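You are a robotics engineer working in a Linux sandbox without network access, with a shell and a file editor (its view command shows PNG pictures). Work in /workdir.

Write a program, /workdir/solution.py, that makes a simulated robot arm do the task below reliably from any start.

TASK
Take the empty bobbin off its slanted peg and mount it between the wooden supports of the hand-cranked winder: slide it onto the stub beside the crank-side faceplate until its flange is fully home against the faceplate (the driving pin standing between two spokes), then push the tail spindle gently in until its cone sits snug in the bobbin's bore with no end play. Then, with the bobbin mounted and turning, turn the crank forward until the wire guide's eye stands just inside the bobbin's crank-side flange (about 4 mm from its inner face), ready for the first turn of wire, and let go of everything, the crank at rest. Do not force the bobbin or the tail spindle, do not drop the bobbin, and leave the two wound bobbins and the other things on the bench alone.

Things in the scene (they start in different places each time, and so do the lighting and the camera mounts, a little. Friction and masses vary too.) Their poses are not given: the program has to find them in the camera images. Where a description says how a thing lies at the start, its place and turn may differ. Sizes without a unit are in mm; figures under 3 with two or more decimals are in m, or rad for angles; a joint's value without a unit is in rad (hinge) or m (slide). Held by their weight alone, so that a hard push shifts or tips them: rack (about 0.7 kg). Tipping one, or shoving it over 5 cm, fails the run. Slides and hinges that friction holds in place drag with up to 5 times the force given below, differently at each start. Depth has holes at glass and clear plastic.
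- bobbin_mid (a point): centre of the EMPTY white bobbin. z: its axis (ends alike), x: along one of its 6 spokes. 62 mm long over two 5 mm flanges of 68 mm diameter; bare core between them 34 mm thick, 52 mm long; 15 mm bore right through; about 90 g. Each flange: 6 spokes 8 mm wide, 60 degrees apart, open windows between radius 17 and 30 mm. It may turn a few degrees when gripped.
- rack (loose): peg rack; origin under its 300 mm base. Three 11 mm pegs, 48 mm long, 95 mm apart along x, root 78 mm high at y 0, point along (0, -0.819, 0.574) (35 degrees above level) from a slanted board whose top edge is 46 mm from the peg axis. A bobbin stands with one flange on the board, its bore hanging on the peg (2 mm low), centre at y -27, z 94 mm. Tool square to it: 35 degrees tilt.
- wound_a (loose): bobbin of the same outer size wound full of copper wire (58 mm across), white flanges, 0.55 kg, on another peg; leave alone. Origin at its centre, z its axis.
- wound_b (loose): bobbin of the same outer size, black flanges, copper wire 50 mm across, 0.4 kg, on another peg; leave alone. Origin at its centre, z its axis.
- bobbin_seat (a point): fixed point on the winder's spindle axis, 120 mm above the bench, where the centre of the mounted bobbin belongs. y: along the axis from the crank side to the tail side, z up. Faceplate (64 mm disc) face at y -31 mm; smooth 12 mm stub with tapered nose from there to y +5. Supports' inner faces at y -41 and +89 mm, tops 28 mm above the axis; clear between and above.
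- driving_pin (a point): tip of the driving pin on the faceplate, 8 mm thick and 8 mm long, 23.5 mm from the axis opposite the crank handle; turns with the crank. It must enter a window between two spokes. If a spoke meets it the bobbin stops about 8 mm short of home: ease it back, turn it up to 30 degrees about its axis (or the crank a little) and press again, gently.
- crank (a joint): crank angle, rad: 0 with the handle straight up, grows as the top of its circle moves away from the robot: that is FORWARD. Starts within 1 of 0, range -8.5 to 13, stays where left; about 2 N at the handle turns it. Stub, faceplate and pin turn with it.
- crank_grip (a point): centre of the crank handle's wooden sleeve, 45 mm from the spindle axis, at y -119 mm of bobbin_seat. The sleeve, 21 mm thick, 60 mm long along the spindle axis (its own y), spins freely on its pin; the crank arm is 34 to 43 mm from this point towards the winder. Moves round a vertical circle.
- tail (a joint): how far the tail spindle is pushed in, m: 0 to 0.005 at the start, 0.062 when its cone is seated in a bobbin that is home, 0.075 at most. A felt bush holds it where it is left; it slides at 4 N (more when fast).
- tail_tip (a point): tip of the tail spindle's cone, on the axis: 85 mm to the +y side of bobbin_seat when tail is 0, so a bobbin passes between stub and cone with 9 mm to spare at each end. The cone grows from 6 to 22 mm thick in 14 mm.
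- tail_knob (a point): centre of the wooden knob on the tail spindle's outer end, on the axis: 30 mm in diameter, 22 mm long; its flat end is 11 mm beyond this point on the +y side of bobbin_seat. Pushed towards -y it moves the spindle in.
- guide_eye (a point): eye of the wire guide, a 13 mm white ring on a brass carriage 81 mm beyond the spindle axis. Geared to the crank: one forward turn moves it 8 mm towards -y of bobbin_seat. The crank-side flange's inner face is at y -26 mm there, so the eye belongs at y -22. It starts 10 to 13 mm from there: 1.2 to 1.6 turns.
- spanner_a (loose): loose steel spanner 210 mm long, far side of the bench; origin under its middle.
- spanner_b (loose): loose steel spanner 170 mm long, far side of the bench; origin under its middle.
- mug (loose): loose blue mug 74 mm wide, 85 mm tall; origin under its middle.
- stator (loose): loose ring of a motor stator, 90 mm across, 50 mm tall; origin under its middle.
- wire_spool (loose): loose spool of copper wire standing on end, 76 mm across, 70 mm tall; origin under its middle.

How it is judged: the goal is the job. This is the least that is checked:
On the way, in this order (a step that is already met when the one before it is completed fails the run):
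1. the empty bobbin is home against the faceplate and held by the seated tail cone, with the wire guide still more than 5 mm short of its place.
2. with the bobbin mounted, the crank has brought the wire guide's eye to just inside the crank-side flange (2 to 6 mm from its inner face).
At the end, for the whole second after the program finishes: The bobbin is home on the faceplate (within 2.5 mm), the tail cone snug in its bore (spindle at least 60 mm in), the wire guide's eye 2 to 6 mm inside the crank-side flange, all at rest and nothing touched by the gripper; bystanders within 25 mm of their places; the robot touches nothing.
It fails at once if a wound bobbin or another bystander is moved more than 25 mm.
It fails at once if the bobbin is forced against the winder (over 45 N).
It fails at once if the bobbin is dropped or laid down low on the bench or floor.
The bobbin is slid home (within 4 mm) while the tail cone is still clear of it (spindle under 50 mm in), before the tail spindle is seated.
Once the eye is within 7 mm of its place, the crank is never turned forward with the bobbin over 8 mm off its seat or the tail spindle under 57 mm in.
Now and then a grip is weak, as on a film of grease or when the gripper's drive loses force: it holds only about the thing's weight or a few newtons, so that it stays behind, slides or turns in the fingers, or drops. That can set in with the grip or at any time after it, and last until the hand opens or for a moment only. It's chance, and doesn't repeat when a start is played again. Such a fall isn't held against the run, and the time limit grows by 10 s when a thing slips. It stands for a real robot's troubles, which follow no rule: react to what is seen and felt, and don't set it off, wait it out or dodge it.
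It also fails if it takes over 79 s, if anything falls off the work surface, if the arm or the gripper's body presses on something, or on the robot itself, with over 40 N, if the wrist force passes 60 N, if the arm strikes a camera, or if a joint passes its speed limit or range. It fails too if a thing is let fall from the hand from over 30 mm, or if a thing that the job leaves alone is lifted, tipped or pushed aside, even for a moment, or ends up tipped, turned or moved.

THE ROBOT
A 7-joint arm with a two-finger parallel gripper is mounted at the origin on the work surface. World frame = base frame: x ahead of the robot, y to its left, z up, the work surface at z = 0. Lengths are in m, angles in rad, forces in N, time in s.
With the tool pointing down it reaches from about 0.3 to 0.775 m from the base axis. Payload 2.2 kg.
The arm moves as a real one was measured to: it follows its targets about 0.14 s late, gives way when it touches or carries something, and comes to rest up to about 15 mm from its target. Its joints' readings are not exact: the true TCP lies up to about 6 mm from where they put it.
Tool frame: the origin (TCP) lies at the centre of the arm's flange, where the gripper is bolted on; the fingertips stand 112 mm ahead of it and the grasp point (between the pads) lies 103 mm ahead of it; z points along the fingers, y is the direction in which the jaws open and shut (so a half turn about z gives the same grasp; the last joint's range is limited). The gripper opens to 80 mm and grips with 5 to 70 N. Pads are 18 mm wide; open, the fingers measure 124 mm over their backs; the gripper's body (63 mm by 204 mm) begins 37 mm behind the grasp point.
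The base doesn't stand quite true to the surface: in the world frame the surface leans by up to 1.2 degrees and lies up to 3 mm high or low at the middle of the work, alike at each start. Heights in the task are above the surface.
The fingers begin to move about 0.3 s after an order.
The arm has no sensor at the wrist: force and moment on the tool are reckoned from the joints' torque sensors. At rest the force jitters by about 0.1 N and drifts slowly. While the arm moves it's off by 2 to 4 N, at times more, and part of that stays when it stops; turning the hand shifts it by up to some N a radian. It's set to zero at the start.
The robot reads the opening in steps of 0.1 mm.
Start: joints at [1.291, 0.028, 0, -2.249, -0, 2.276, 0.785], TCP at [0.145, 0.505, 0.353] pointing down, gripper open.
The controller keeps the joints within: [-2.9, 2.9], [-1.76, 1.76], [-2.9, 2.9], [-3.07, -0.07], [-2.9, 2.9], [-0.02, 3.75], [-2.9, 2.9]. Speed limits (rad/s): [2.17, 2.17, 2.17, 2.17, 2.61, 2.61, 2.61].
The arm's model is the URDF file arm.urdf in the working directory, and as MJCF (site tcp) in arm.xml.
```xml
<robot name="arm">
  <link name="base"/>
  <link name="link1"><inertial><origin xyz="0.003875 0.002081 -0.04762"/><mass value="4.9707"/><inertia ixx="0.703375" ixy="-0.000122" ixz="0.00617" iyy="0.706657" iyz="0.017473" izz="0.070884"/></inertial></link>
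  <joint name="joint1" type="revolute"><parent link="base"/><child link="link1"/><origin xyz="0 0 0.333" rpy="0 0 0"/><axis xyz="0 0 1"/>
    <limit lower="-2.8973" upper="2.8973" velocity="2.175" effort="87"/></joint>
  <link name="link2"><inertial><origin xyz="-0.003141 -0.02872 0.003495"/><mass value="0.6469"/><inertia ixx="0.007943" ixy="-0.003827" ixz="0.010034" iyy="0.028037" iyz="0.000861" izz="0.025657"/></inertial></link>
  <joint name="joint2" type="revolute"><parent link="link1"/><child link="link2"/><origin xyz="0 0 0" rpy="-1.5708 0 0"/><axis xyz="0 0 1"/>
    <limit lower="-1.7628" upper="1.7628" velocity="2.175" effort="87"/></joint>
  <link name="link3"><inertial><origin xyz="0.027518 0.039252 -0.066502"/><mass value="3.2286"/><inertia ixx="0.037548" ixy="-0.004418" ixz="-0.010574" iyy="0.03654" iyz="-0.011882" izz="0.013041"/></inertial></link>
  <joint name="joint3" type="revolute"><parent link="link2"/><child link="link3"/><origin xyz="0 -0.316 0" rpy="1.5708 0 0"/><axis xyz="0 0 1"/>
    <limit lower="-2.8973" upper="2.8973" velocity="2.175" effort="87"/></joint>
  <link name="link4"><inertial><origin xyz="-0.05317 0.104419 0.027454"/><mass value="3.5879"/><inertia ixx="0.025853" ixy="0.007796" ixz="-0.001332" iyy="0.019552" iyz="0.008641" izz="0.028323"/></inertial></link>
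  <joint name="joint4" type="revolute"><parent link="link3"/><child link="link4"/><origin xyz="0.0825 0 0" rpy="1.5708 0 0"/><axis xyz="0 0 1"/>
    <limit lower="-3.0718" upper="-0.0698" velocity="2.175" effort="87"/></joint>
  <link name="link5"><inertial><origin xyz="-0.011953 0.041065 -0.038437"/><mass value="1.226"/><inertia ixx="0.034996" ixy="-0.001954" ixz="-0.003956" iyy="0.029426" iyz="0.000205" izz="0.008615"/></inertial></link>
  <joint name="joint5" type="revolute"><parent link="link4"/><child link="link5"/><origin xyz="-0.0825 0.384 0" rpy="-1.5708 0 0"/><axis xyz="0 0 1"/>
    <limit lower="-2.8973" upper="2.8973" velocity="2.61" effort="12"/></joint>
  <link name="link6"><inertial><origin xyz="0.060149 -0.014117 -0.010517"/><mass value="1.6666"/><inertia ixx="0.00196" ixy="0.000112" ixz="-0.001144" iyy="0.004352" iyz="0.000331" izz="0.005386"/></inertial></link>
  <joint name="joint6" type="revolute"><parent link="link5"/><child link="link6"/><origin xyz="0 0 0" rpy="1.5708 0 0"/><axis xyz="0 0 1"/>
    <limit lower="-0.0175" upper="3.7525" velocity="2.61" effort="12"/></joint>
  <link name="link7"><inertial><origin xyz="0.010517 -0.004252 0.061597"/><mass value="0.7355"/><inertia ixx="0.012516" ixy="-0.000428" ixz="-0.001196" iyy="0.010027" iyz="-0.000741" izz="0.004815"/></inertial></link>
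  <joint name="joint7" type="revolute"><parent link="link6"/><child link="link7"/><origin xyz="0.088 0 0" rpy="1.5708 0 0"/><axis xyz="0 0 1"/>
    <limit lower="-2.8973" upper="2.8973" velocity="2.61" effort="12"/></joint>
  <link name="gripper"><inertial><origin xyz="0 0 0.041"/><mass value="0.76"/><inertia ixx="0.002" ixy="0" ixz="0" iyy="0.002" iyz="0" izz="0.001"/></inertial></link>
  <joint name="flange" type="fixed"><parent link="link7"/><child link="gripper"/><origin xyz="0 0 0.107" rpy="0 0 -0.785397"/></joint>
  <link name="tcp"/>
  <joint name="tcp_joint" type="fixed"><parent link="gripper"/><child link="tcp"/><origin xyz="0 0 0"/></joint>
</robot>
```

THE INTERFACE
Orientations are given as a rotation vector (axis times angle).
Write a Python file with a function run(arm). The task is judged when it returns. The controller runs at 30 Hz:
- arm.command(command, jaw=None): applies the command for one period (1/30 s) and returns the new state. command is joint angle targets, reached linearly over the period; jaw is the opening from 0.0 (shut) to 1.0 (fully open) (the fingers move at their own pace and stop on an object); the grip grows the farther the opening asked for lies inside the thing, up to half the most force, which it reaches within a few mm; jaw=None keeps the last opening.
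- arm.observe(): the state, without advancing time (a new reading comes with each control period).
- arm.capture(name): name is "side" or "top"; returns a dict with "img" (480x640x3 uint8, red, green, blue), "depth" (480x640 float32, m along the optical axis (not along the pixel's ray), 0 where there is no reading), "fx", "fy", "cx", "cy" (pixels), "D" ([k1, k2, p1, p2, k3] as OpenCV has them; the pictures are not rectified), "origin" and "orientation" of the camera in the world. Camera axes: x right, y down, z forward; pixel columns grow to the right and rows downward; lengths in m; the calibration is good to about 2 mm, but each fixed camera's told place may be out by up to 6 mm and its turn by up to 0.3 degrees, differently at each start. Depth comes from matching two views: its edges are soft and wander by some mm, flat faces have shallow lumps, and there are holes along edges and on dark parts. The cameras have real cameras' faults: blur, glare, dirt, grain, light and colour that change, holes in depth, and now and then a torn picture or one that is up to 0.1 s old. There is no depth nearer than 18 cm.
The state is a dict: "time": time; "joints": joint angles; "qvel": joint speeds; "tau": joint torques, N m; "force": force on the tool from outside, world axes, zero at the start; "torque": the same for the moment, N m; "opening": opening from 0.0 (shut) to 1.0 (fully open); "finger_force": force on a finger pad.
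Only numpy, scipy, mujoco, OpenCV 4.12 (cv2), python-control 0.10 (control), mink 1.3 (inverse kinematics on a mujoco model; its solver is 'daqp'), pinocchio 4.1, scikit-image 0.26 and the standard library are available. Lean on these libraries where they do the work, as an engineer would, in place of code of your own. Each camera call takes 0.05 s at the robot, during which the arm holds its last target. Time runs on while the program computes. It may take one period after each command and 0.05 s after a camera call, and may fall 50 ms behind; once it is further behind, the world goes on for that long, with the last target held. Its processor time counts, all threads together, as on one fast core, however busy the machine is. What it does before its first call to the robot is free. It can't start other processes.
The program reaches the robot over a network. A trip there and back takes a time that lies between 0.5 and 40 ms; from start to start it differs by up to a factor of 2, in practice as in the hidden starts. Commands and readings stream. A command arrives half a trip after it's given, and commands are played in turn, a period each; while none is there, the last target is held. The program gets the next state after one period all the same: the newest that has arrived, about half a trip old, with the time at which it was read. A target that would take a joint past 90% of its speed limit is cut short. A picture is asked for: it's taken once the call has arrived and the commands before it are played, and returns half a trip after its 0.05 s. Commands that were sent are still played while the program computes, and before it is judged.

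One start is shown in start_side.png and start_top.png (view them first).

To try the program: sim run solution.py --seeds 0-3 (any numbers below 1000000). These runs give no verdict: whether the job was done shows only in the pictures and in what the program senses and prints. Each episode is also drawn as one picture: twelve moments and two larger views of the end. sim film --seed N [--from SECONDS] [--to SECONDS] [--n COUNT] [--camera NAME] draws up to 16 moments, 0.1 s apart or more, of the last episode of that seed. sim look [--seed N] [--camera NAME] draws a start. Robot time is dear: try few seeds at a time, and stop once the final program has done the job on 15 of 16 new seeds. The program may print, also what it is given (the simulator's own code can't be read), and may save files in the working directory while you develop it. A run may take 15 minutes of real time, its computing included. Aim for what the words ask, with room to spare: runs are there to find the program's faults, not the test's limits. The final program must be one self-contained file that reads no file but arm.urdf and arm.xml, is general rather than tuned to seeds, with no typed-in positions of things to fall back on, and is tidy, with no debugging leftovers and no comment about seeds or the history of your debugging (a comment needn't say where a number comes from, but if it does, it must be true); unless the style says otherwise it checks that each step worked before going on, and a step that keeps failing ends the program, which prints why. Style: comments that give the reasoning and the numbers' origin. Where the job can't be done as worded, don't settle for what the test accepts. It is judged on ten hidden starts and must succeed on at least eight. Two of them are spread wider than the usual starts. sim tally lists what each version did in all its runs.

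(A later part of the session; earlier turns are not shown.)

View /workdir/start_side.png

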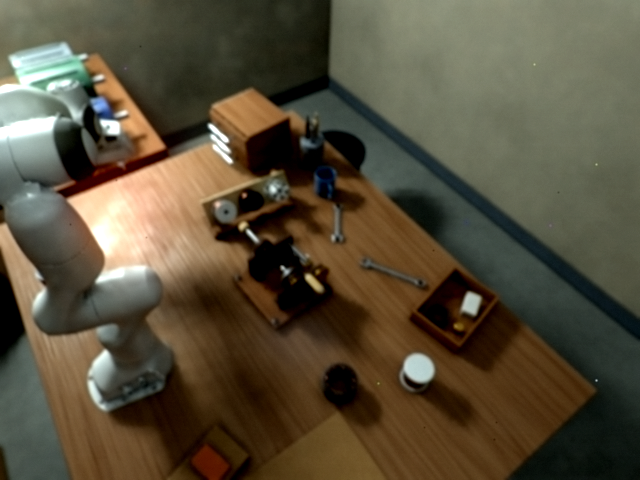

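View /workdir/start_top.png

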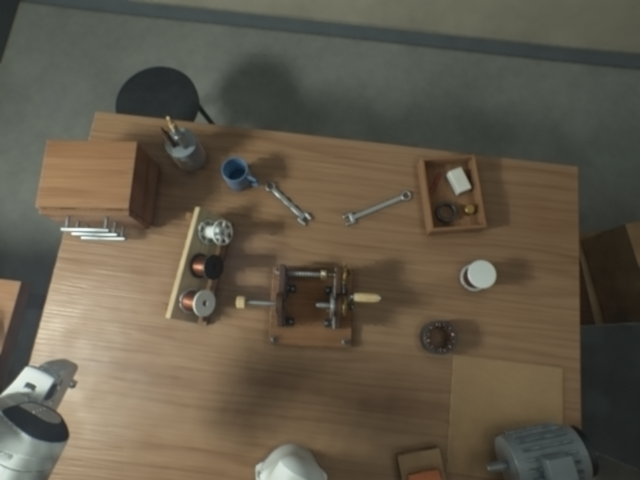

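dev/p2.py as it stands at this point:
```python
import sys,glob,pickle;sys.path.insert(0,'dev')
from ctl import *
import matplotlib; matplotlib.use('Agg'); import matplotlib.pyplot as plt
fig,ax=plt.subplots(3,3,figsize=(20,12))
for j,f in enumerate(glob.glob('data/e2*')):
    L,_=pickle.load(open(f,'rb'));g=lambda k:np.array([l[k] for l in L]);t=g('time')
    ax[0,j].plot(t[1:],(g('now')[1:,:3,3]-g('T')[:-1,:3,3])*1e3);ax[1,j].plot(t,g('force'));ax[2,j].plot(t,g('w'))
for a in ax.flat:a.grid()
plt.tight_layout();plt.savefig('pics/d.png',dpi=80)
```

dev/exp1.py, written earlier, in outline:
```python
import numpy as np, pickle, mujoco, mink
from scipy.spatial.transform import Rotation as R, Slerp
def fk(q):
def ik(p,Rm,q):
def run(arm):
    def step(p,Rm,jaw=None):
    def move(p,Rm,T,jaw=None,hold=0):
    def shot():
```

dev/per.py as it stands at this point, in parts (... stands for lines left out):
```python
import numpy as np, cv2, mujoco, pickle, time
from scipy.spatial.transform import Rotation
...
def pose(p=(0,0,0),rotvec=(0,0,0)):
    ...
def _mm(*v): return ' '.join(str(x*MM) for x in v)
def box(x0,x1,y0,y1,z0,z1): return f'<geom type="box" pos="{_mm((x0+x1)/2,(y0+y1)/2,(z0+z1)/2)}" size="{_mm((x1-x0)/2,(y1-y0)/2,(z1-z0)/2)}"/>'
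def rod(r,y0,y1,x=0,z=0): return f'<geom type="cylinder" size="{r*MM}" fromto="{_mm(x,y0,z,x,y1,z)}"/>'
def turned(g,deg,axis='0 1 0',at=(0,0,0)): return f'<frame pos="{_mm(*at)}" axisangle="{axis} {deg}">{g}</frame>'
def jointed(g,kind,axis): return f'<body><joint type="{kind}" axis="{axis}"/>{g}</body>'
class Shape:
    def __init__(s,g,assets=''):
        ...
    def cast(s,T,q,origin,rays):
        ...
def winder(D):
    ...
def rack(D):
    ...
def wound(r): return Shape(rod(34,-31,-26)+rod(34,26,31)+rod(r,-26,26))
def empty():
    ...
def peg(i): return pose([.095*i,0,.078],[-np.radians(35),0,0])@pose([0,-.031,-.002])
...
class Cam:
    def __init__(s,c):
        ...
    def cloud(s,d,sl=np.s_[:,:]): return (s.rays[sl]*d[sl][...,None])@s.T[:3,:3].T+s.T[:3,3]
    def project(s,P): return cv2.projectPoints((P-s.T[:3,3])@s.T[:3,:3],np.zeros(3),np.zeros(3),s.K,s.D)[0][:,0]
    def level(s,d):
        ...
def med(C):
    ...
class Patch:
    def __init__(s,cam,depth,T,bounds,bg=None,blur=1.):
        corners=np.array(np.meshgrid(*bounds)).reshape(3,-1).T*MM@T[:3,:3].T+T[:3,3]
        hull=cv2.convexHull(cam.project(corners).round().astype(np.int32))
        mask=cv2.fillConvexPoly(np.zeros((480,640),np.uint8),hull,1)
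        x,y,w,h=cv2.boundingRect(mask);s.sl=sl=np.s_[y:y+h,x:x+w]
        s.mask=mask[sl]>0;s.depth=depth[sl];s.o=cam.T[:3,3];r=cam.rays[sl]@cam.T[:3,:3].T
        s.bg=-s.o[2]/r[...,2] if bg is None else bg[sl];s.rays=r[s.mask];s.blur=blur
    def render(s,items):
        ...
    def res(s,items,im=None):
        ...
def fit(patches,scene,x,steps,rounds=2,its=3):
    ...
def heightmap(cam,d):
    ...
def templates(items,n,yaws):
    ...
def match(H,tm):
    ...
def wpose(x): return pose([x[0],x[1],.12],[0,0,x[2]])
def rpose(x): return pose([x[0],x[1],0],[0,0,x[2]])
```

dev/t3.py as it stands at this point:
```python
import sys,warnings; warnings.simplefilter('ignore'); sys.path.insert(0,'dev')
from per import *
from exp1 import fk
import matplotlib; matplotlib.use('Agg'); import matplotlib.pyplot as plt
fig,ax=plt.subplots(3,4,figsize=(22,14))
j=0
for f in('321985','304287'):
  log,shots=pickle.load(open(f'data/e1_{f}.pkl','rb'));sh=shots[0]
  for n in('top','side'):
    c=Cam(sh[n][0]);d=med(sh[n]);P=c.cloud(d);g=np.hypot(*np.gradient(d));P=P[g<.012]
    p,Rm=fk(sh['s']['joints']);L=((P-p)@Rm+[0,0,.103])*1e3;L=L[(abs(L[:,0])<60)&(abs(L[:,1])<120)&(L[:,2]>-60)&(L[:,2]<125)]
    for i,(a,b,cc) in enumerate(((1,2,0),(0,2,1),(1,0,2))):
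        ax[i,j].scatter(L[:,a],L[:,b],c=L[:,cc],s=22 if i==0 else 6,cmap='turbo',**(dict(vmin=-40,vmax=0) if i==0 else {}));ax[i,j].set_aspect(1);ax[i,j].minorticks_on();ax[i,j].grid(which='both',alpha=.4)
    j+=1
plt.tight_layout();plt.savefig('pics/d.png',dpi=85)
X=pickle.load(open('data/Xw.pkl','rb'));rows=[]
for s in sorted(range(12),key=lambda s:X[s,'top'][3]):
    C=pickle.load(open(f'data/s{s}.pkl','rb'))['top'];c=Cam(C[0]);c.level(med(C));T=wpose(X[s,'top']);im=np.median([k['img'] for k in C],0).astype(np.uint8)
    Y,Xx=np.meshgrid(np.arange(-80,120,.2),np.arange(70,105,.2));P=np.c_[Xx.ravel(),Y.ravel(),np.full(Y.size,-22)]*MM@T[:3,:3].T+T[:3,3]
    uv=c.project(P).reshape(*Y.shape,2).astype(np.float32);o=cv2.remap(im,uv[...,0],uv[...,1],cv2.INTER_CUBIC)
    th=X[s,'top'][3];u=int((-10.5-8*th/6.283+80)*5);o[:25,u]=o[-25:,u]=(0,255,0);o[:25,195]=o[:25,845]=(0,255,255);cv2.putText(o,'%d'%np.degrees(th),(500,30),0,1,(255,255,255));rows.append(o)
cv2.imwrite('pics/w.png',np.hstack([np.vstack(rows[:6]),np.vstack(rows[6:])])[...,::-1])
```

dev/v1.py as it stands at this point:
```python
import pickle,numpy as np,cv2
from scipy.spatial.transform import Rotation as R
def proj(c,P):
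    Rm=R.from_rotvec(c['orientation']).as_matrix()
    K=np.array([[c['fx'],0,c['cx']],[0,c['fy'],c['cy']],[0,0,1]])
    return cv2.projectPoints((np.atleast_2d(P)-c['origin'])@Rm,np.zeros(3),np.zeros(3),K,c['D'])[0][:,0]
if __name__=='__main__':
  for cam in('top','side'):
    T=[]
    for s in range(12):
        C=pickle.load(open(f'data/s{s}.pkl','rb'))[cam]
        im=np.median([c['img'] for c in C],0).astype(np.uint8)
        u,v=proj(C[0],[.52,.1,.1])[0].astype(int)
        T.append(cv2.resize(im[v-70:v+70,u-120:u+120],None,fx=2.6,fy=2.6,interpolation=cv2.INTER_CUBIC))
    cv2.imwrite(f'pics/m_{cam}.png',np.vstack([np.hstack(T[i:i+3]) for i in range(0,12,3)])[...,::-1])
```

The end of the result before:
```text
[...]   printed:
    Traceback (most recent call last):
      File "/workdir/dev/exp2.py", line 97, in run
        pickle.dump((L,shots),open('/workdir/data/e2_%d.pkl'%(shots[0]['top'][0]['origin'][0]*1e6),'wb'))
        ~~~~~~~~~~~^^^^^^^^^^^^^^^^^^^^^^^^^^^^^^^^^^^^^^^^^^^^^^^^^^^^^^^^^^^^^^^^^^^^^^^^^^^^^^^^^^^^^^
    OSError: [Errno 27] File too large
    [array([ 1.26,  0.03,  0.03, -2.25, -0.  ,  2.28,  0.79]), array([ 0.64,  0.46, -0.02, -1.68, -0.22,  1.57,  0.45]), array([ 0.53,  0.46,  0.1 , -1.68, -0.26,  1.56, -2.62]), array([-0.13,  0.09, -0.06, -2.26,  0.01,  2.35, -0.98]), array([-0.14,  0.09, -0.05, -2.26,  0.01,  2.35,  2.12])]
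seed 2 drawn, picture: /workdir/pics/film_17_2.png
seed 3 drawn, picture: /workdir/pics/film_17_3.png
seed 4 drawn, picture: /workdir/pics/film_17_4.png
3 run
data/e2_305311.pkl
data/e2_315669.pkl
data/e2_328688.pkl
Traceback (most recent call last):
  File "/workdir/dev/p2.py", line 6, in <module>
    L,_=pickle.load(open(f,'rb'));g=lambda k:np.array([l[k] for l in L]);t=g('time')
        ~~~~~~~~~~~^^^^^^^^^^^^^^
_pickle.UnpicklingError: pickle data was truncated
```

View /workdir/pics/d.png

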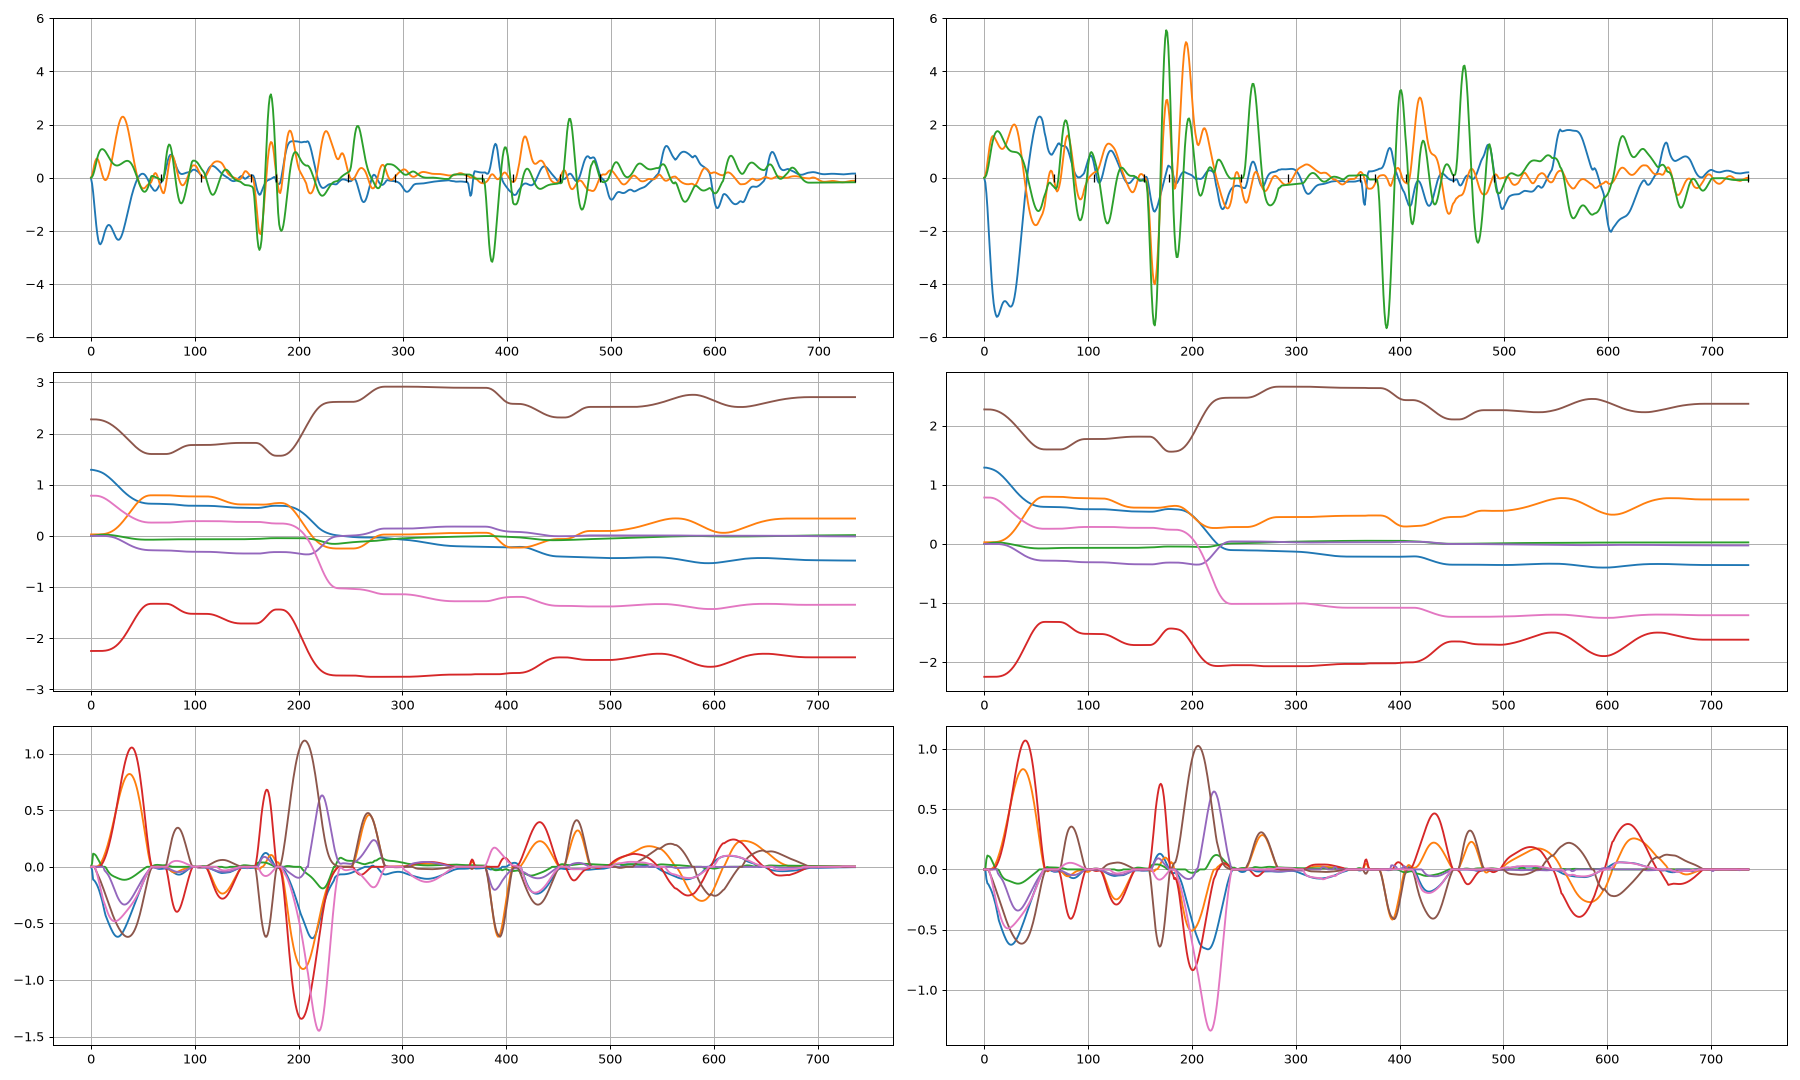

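```bash
cd /workdir; ls -la data/e2*; cat > dev/rec.py <<'E'
import pickle,glob
for f in glob.glob('data/e2_*'):
    u=pickle._Unpickler(open(f,'rb'))
    try:u.load()
    except Exception as e: pass
    o=[v for v in u.memo.values() if isinstance(v,dict)]
    L=[v for v in o if 'now' in v];S=[v for v in o if 'side' in v]
    print(len(L),len(S));pickle.dump((L,S),open(f,'wb'))
E
python dev/rec.py; python dev/p2.py
```

View /workdir/pics/d.png

```text
-rw-r--r-- 1 agent agent 67108864 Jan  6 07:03 data/e2_305311.pkl
-rw-r--r-- 1 agent agent 67108864 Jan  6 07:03 data/e2_315669.pkl
-rw-r--r-- 1 agent agent 67108864 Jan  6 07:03 data/e2_328688.pkl
504 3
504 3
504 3
```

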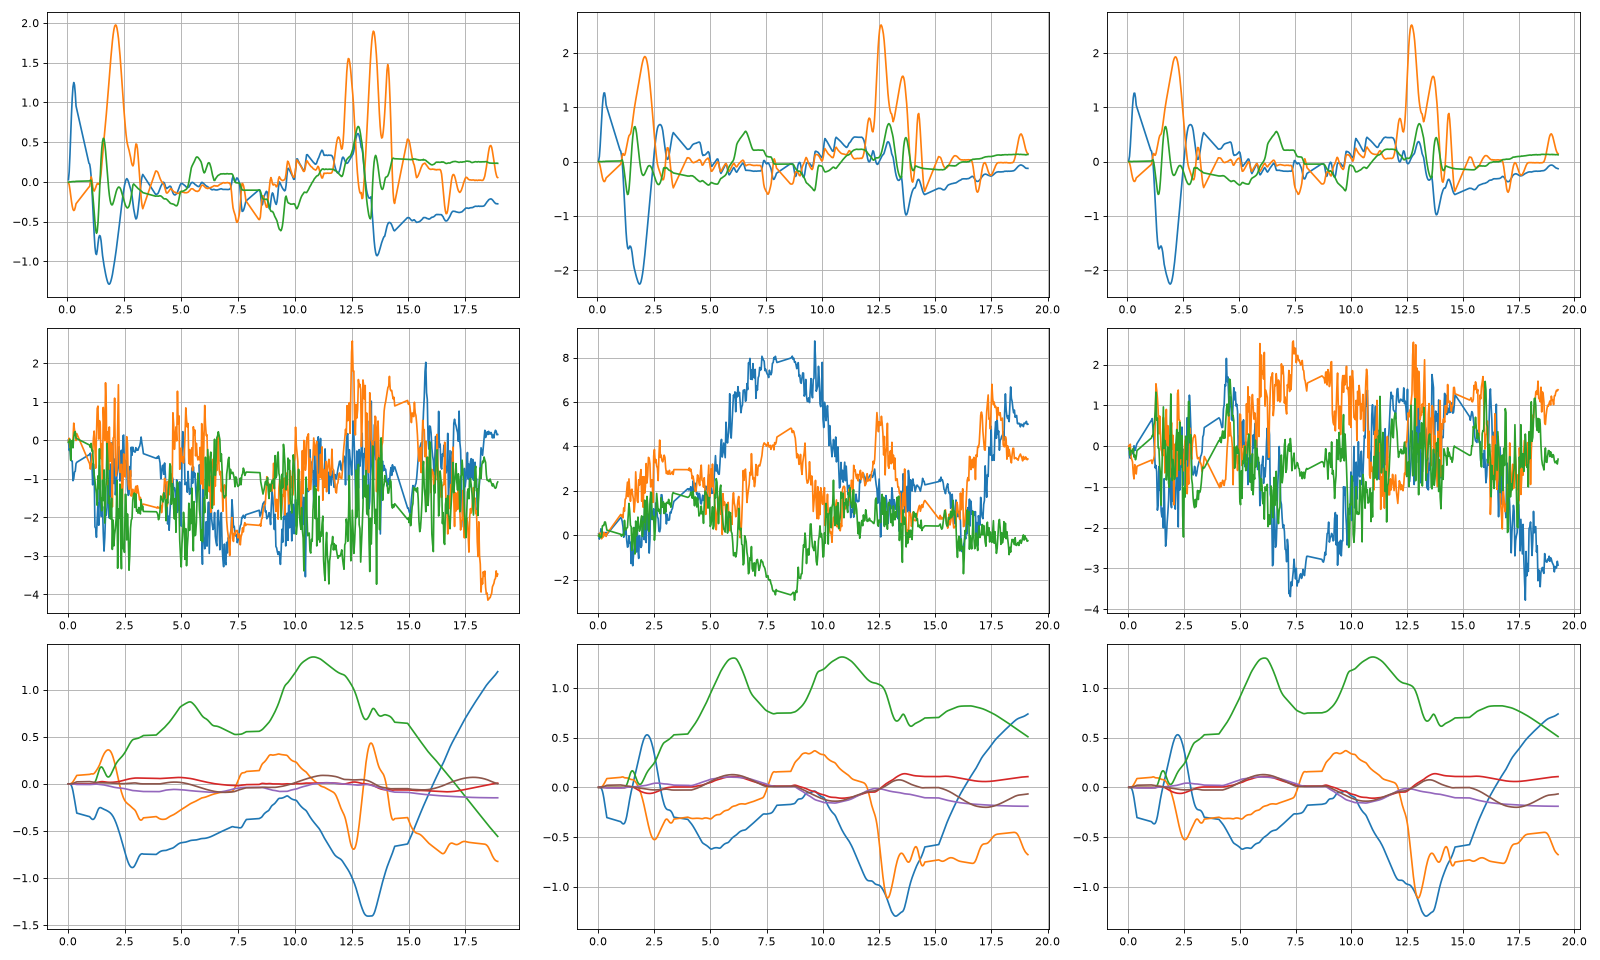

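```bash
cd /workdir; cat > dev/t5.py <<'E'
import sys,glob,warnings; warnings.simplefilter('ignore'); sys.path.insert(0,'dev')
from per import *
import per
from exp1 import fk
import matplotlib; matplotlib.use('Agg'); import matplotlib.pyplot as plt
def post(r,z0,z1): return f'<geom type="cylinder" size="{r*MM}" fromto="{per._mm(0,0,z0,0,0,z1)}"/>'
HD=dict(hx=18,hy0=-100,hy1=100,hz0=-5,hx2=18,hz1=40,hz2=64,nr=31,nz=12,wr=43,wz=-2,fy0=10,fy1=24,fy2=2,fy3=14,fx=10,tx=9,ty=12,tz=94,bx=27,by=85,bz=0)
def hand(D):
    globals().update(D)
    g=box(-hx,hx,hy0,hy1,hz0-103,hz1-103)+box(-hx2,hx2,hy0,hy1,hz1-103,hz2-103)+post(nr,-103,nz-103)+post(wr,-160,wz-103)+box(-bx,bx,0,by,-140,bz-103)
    v=' '.join(per._mm(x,y,z-103) for x in(-fx,fx) for y,z in((fy0,62),(fy1,62),(fy2,tz),(fy3,tz)))
    for a in(0,180): g+=turned(jointed('<geom type="mesh" mesh="f"/>'+box(-tx,tx,0,ty,tz-103,9),'slide','0 1 0'),a,'0 0 1')
    return Shape(g,f'<mesh name="f" vertex="{v}"/>')
HB=[(-25,25),(-118,118),(-85,22)]
G=[]
for f in sorted(glob.glob('data/e[12]_*')):
    L,S=pickle.load(open(f,'rb'))
    seed={'321985':0,'304287':1,'315669':2,'328688':3,'305311':4}[f[-10:-4]];D0=pickle.load(open(f'data/s{seed}.pkl','rb'))
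    for n in('top','side'):
        c=Cam(D0[n][0]);bg=np.nan_to_num(med(D0[n]),nan=2.)
        for grp in([S[1:3]] if 'e2' in f else [S[:1],S[1:2]] if n=='side' else [S[:1]]):
            ps=[]
            for sh in grp:
                p,Rm=fk(sh['s']['joints']);T=pose(p);T[:3,:3]=Rm;ps.append((Patch(c,med(sh[n]),T,HB,bg,1.12),T,sh['s']['opening']*.04))
            G.append([(seed,n),ps,np.zeros(3)])
D=dict(HD);keys=list(D)
class Pt:
    def __init__(s,p,T,o):s.p,s.T,s.o,s.depth=p,T,o,p.depth
    def render(s,a):S,x=a;return s.p.render([(S,pose(x)@s.T,[s.o]*2)])
    def res(s,a,im=None):return s.p.res(None,s.render(a) if im is None else im)
for g in G:g[1]=[Pt(*p) for p in g[1]]
for it in range(8):
    S=hand(D);cs=[]
    for g in G:g[2],c=fit(g[1],lambda x:(S,x),g[2],np.full(3,.003 if it==0 else .002),4 if it==0 else 2);cs.append(c)
    print(it,np.mean(cs))
    ren=lambda S:np.concatenate([p.render((S,g[2])).ravel() for g in G for p in g[1]])
    J=np.array([(ren(hand({**D,n:D[n]+1.5}))-ren(hand({**D,n:D[n]-1.5})))/3 for n in keys]).T
    for j in range(2):
        S=hand(D);rs=[p.res((S,g[2])) for g in G for p in g[1]];z=np.concatenate([a.ravel() for a,_ in rs]);sg=np.concatenate([a.ravel() for _,a in rs]);w=(z!=0)/(1+(z/3)**2);A=J/sg[:,None]
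        dx=np.clip(np.linalg.solve(A.T@(A*w[:,None])+5*np.eye(A.shape[1]),A.T@(w*z)),-3,3)
        for n,v in zip(keys,dx):D[n]=round(float(D[n]+v),1)
print(D);S=hand(D)
for g,c in zip(G,cs):print(g[0],g[2]*1e3,round(c,2),[fit([p],lambda x:(S,x),g[2],np.full(3,.002))[0]*1e3 for p in g[1]])
fig,ax=plt.subplots(3,6,figsize=(20,13))
for a,(p,x) in zip(ax.flat,[(p,g[2]) for g in G for p in g[1]]): a.imshow(p.res((S,x))[0],vmin=-5,vmax=5,cmap='RdBu')
plt.tight_layout();plt.savefig(f'pics/d.png',dpi=90)
E
OMP_NUM_THREADS=1 python dev/t5.py
```

View /workdir/pics/d.png

```text
0 0.2883619305556925
1 0.2587121922517403
2 0.2503410554072872
3 0.24929250734214625
4 0.24912635220995583
5 0.2487178095346264
6 0.24878268612424315
7 0.24861322015169385
{'hx': 17.2, 'hy0': -99.8, 'hy1': 98.8, 'hz0': -8.9, 'hx2': 18.3, 'hz1': 30.8, 'hz2': 63.8, 'nr': 30.5, 'nz': 7.5, 'wr': 45.6, 'wz': -10.9, 'fy0': 11.1, 'fy1': 33.0, 'fy2': 8.9, 'fy3': 18.5, 'fx': 9.1, 'tx': 8.6, 'ty': 15.5, 'tz': 93.3, 'bx': 31.7, 'by': 81.8, 'bz': -2.8}
(1, 'top') [-5.8  12.18 -5.59] 0.13 [array([-5.79, 12.19, -5.64])]
(1, 'side') [-3.38 -3.23 -7.11] 0.13 [array([-3.29, -3.16, -7.21])]
(1, 'side') [-0.29  0.21 -2.83] 0.14 [array([-0.31,  0.19, -2.81])]
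(0, 'top') [ 3.87  4.75 -0.75] 0.13 [array([ 3.85,  4.74, -0.79])]
(0, 'side') [-5.23  1.62 -6.14] 0.12 [array([-5.24,  1.68, -6.15])]
(0, 'side') [-3.06  3.46 -4.43] 0.12 [array([-3.05,  3.44, -4.41])]
(4, 'top') [-4.57  3.38 -6.47] 0.47 [array([-5.02,  3.59, -6.78]), array([-4.04,  3.16, -6.29])]
(4, 'side') [-8.77  1.61 -2.63] 0.27 [array([-8.7 ,  2.01, -2.53]), array([-8.84,  1.25, -2.73])]
(2, 'top') [ 4.1   4.96 -0.93] 0.65 [array([ 4.11,  5.29, -0.37]), array([ 3.98,  4.7 , -1.44])]
(2, 'side') [0.01 5.76 1.43] 0.2 [array([-0.1 ,  6.  ,  1.22]), array([-0.06,  5.57,  1.67])]
(3, 'top') [-2.18  0.68  0.75] 0.42 [array([-2.17,  0.77,  0.92]), array([-2.22,  0.51,  0.51])]
(3, 'side') [-1.92  1.61 -7.45] 0.21 [array([-1.73,  2.13, -7.44]), array([-2.07,  1.15, -7.53])]
```

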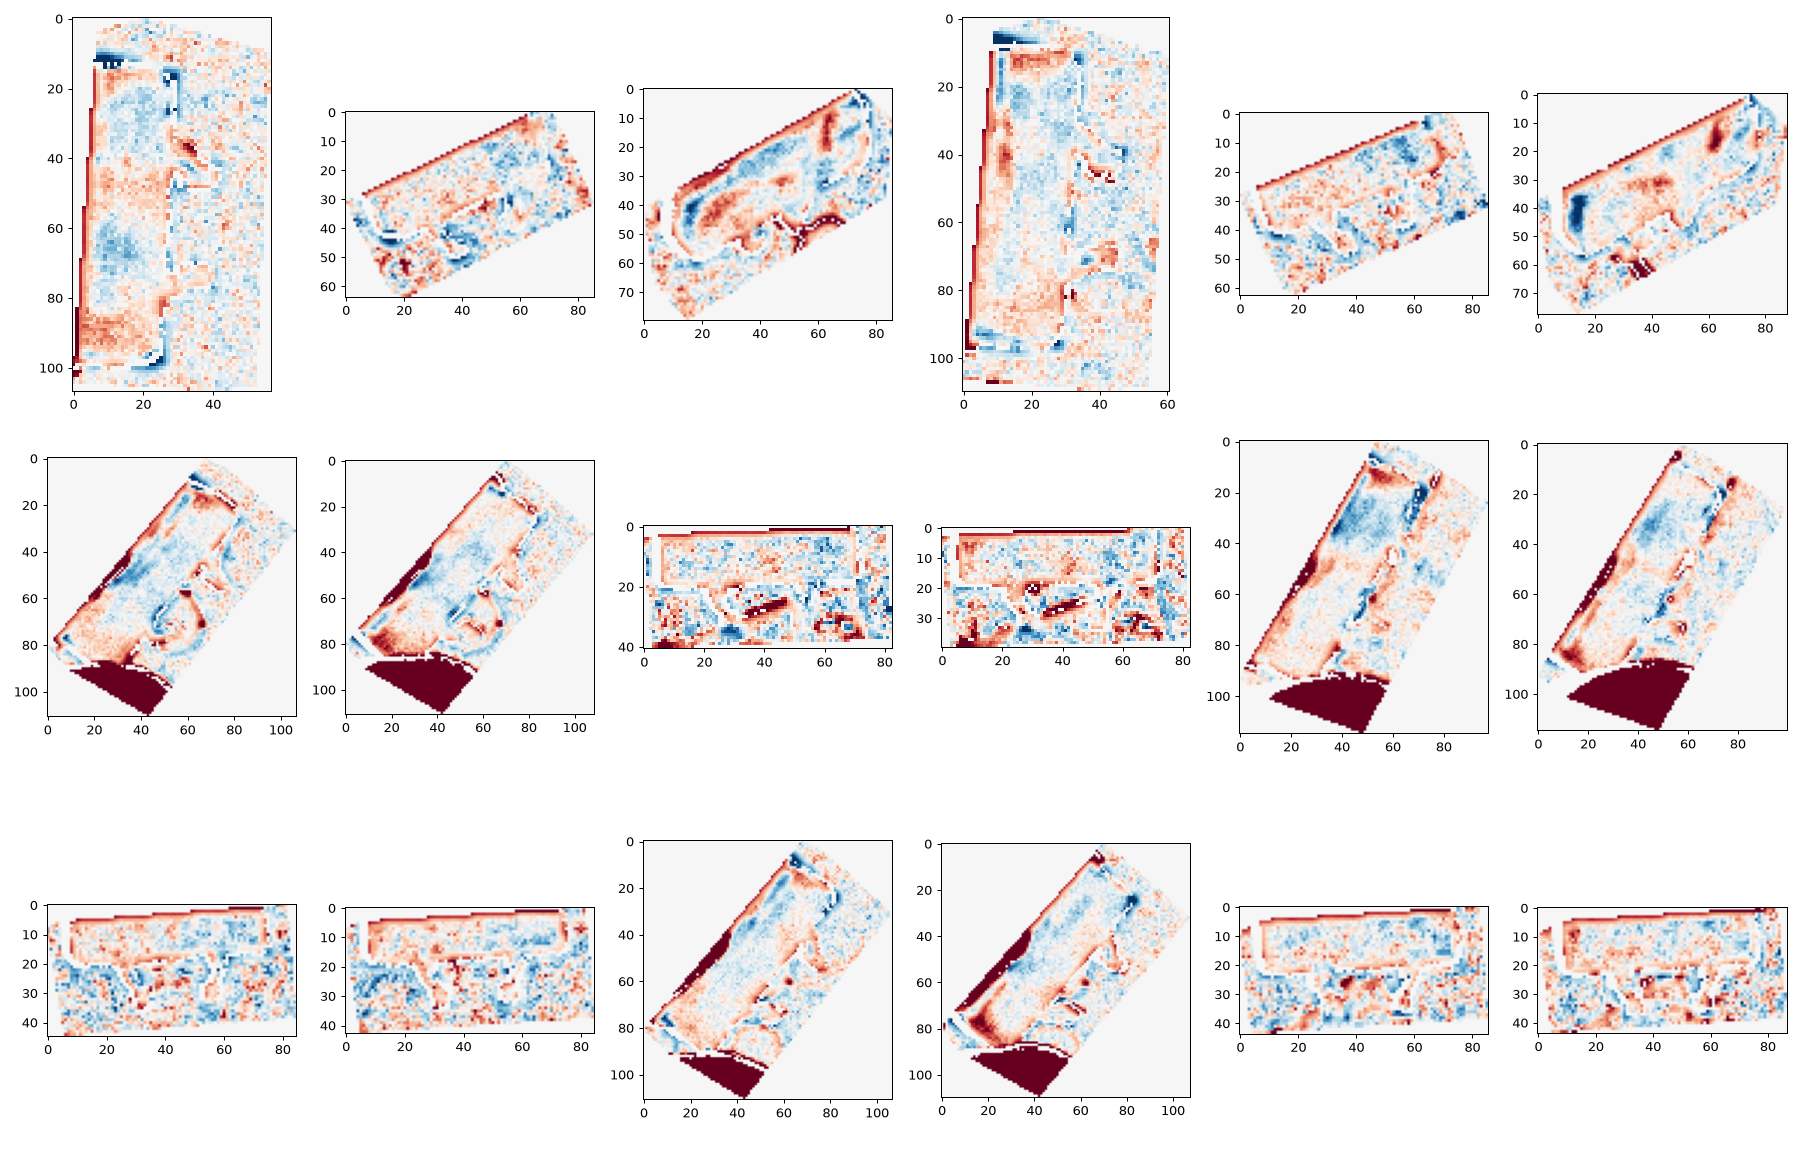

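```bash
cd /workdir; python - <<'E'
s=open('dev/per.py').read()
s=s.replace("s.mask=mask[sl]>0;s.depth=depth[sl];","s.mask=mask[sl]>0;s.depth=np.where(cv2.erode(mask,np.ones((7,7)))[sl]>0,depth[sl],np.nan);")
open('dev/per.py','w').write(s)
E
sed -i 's/HB=.*/HB=[(-25,25),(-125,125),(-98,28)]/' dev/t5.py; OMP_NUM_THREADS=1 python dev/t5.py | tail -13
cat > dev/t6.py <<'E'
import sys,warnings; warnings.simplefilter('ignore'); sys.path.insert(0,'dev')
from per import *
X=pickle.load(open('data/Xw.pkl','rb'));o=[]
for s in sorted(range(12),key=lambda s:X[s,'top'][3]):
    C=pickle.load(open(f'data/s{s}.pkl','rb'))['top'];c=Cam(C[0]);c.level(med(C));T=wpose(X[s,'top']);im=np.median([k['img'] for k in C],0).astype(np.float32)[...,2]
    Y,Xx=np.meshgrid(np.arange(-22,0,.25),np.arange(72,92,.25));P=np.c_[Xx.ravel(),Y.ravel(),np.full(Y.size,0)]*MM@T[:3,:3].T+T[:3,3]
    uv=c.project(P).reshape(*Y.shape,2).astype(np.float32);v=cv2.remap(im,uv[...,0],uv[...,1],cv2.INTER_CUBIC)
    w=np.maximum(v-(.65*v.max()+.35*np.median(v)),0);th=X[s,'top'][3]
    o.append([np.degrees(th),(w*Xx).sum()/w.sum(),(w*Y).sum()/w.sum(),(w*Y).sum()/w.sum()+8*th/6.283,(X[s,'top'][1]-X[s,'top'][0]*0)*1e3])
o=np.array(o);print(o,o.mean(0),o.std(0),np.polyfit(np.radians(o[:,0]),o[:,2],1),sep='\n')
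E
python dev/t6.py
```

```text
{'hx': 17.1, 'hy0': -99.9, 'hy1': 98.7, 'hz0': -7.9, 'hx2': 18.4, 'hz1': 29.9, 'hz2': 63.9, 'nr': 33.3, 'nz': 4.9, 'wr': 45.8, 'wz': -11.8, 'fy0': 10.8, 'fy1': 33.0, 'fy2': 9.2, 'fy3': 18.5, 'fx': 9.3, 'tx': 8.7, 'ty': 15.5, 'tz': 93.6, 'bx': 31.6, 'by': 82.2, 'bz': -2.5}
(1, 'top') [-5.79 12.39 -5.43] 0.14 [array([-5.79, 12.41, -5.33])]
(1, 'side') [-3.08 -3.08 -7.54] 0.22 [array([-3.1 , -3.08, -7.53])]
(1, 'side') [-0.35  0.19 -2.18] 0.29 [array([-0.38,  0.19, -2.28])]
(0, 'top') [ 3.74  4.86 -0.61] 0.17 [array([ 3.72,  4.88, -0.63])]
(0, 'side') [-5.08  1.9  -6.27] 0.2 [array([-5.17,  1.92, -6.16])]
(0, 'side') [-3.15  3.34 -3.66] 0.23 [array([-3.16,  3.36, -3.68])]
(4, 'top') [-4.52  3.48 -6.32] 1.04 [array([-4.92,  3.69, -6.39]), array([-4.08,  3.29, -6.29])]
(4, 'side') [-8.71  1.86 -2.65] 0.27 [array([-8.51,  2.17, -2.44]), array([-8.78,  1.51, -2.7 ])]
(2, 'top') [ 4.14  5.09 -0.93] 1.33 [array([ 4.24,  5.38, -0.42]), array([ 4.05,  4.8 , -1.46])]
(2, 'side') [0.12 6.08 1.25] 0.21 [array([0.12, 6.21, 1.22]), array([0.08, 5.99, 1.36])]
(3, 'top') [-2.15  0.75  0.62] 0.96 [array([-2.07,  0.84,  0.96]), array([-2.18,  0.6 ,  0.26])]
(3, 'side') [-1.89  1.74 -7.41] 0.22 [array([-1.81,  2.2 , -7.34]), array([-2.02,  1.29, -7.49])]
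[[ -50.16   80.76   -7.87   -8.99 -133.4 ]
 [ -43.99   80.67   -8.65   -9.63 -115.91]
 [ -37.74   80.74   -7.91   -8.75 -185.76]
 [ -26.54   81.     -7.74   -8.33   -9.01]
 [  -3.13   81.54  -10.57  -10.63  -92.52]
 [  -1.     81.32   -7.46   -7.48  -57.18]
 [  21.97   80.82   -9.89   -9.4   -53.67]
 [  26.43   81.03   -9.53   -8.94 -153.15]
 [  41.75   81.51   -9.81   -8.89 -132.98]
 [  43.12   79.97  -10.54   -9.58  -80.97]
 [  46.47   81.59  -10.51   -9.48 -157.94]
 [  50.16   81.44  -10.55   -9.44 -144.4 ]]
[   5.61   81.03   -9.25   -9.13 -109.74]
[36.14  0.46  1.19  0.74 49.58]
[-1.49 -9.11]
```

```bash
cd /workdir; cat > dev/t7.py <<'E'
import sys,warnings; warnings.simplefilter('ignore'); sys.path.insert(0,'dev')
from per import *
import matplotlib; matplotlib.use('Agg'); import matplotlib.pyplot as plt
X=pickle.load(open('data/Xw.pkl','rb'));A={}
for s in range(12):
  for n in('top','side'):
    C=pickle.load(open(f'data/s{s}.pkl','rb'))[n];c=Cam(C[0]);c.level(med(C));T=wpose(X[s,n]);im=np.median([k['img'] for k in C],0).astype(np.float32);th=X[s,'top'][3]
    def rect(key,f,ar,br):
        a,b=np.meshgrid(np.arange(*ar,.25),np.arange(*br,.25));P=np.stack(np.broadcast_arrays(*f(a,b)),-1).reshape(-1,3)*MM@T[:3,:3].T+T[:3,3]
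        uv=c.project(P).reshape(*a.shape,2).astype(np.float32);v=cv2.remap(im,uv[...,0],uv[...,1],cv2.INTER_CUBIC);A.setdefault((key,ar,br),[]).append(v/v.mean((0,1)).mean())
    if n=='top':
        rect('z0',lambda a,b:(b,a,0),(-100,220),(-45,45))
        rect('eye z0',lambda a,b:(b,a-8*th/6.283,0),(-70,30),(55,105))
        rect('z-19',lambda a,b:(b,a,-19),(-80,120),(30,110))
        rect('handle',lambda a,b:(b+45*np.sin(th),a,45*np.cos(th)),(-165,-70),(-25,25))
    else: rect('side x81',lambda a,b:(81,a-8*th/6.283,b),(-70,30),(-60,30))
fig,ax=plt.subplots(3,2,figsize=(20,15))
for a,(k,v) in zip(ax.flat,A.items()):
    v=np.mean(v,0);a.imshow(np.clip(v/v.max(),0,1),origin='lower',extent=(*k[1],*k[2]));a.set_title(k[0]);a.minorticks_on();a.grid(alpha=.3)
    if k[0]=='eye z0': ax[2,1].plot(np.arange(-70,30,.25),v[104]);ax[2,1].set_xlim(-25,5);ax[2,1].grid()
plt.tight_layout();plt.savefig(f'pics/d.png',dpi=90)
E
python dev/t7.py
```

View /workdir/pics/d.png

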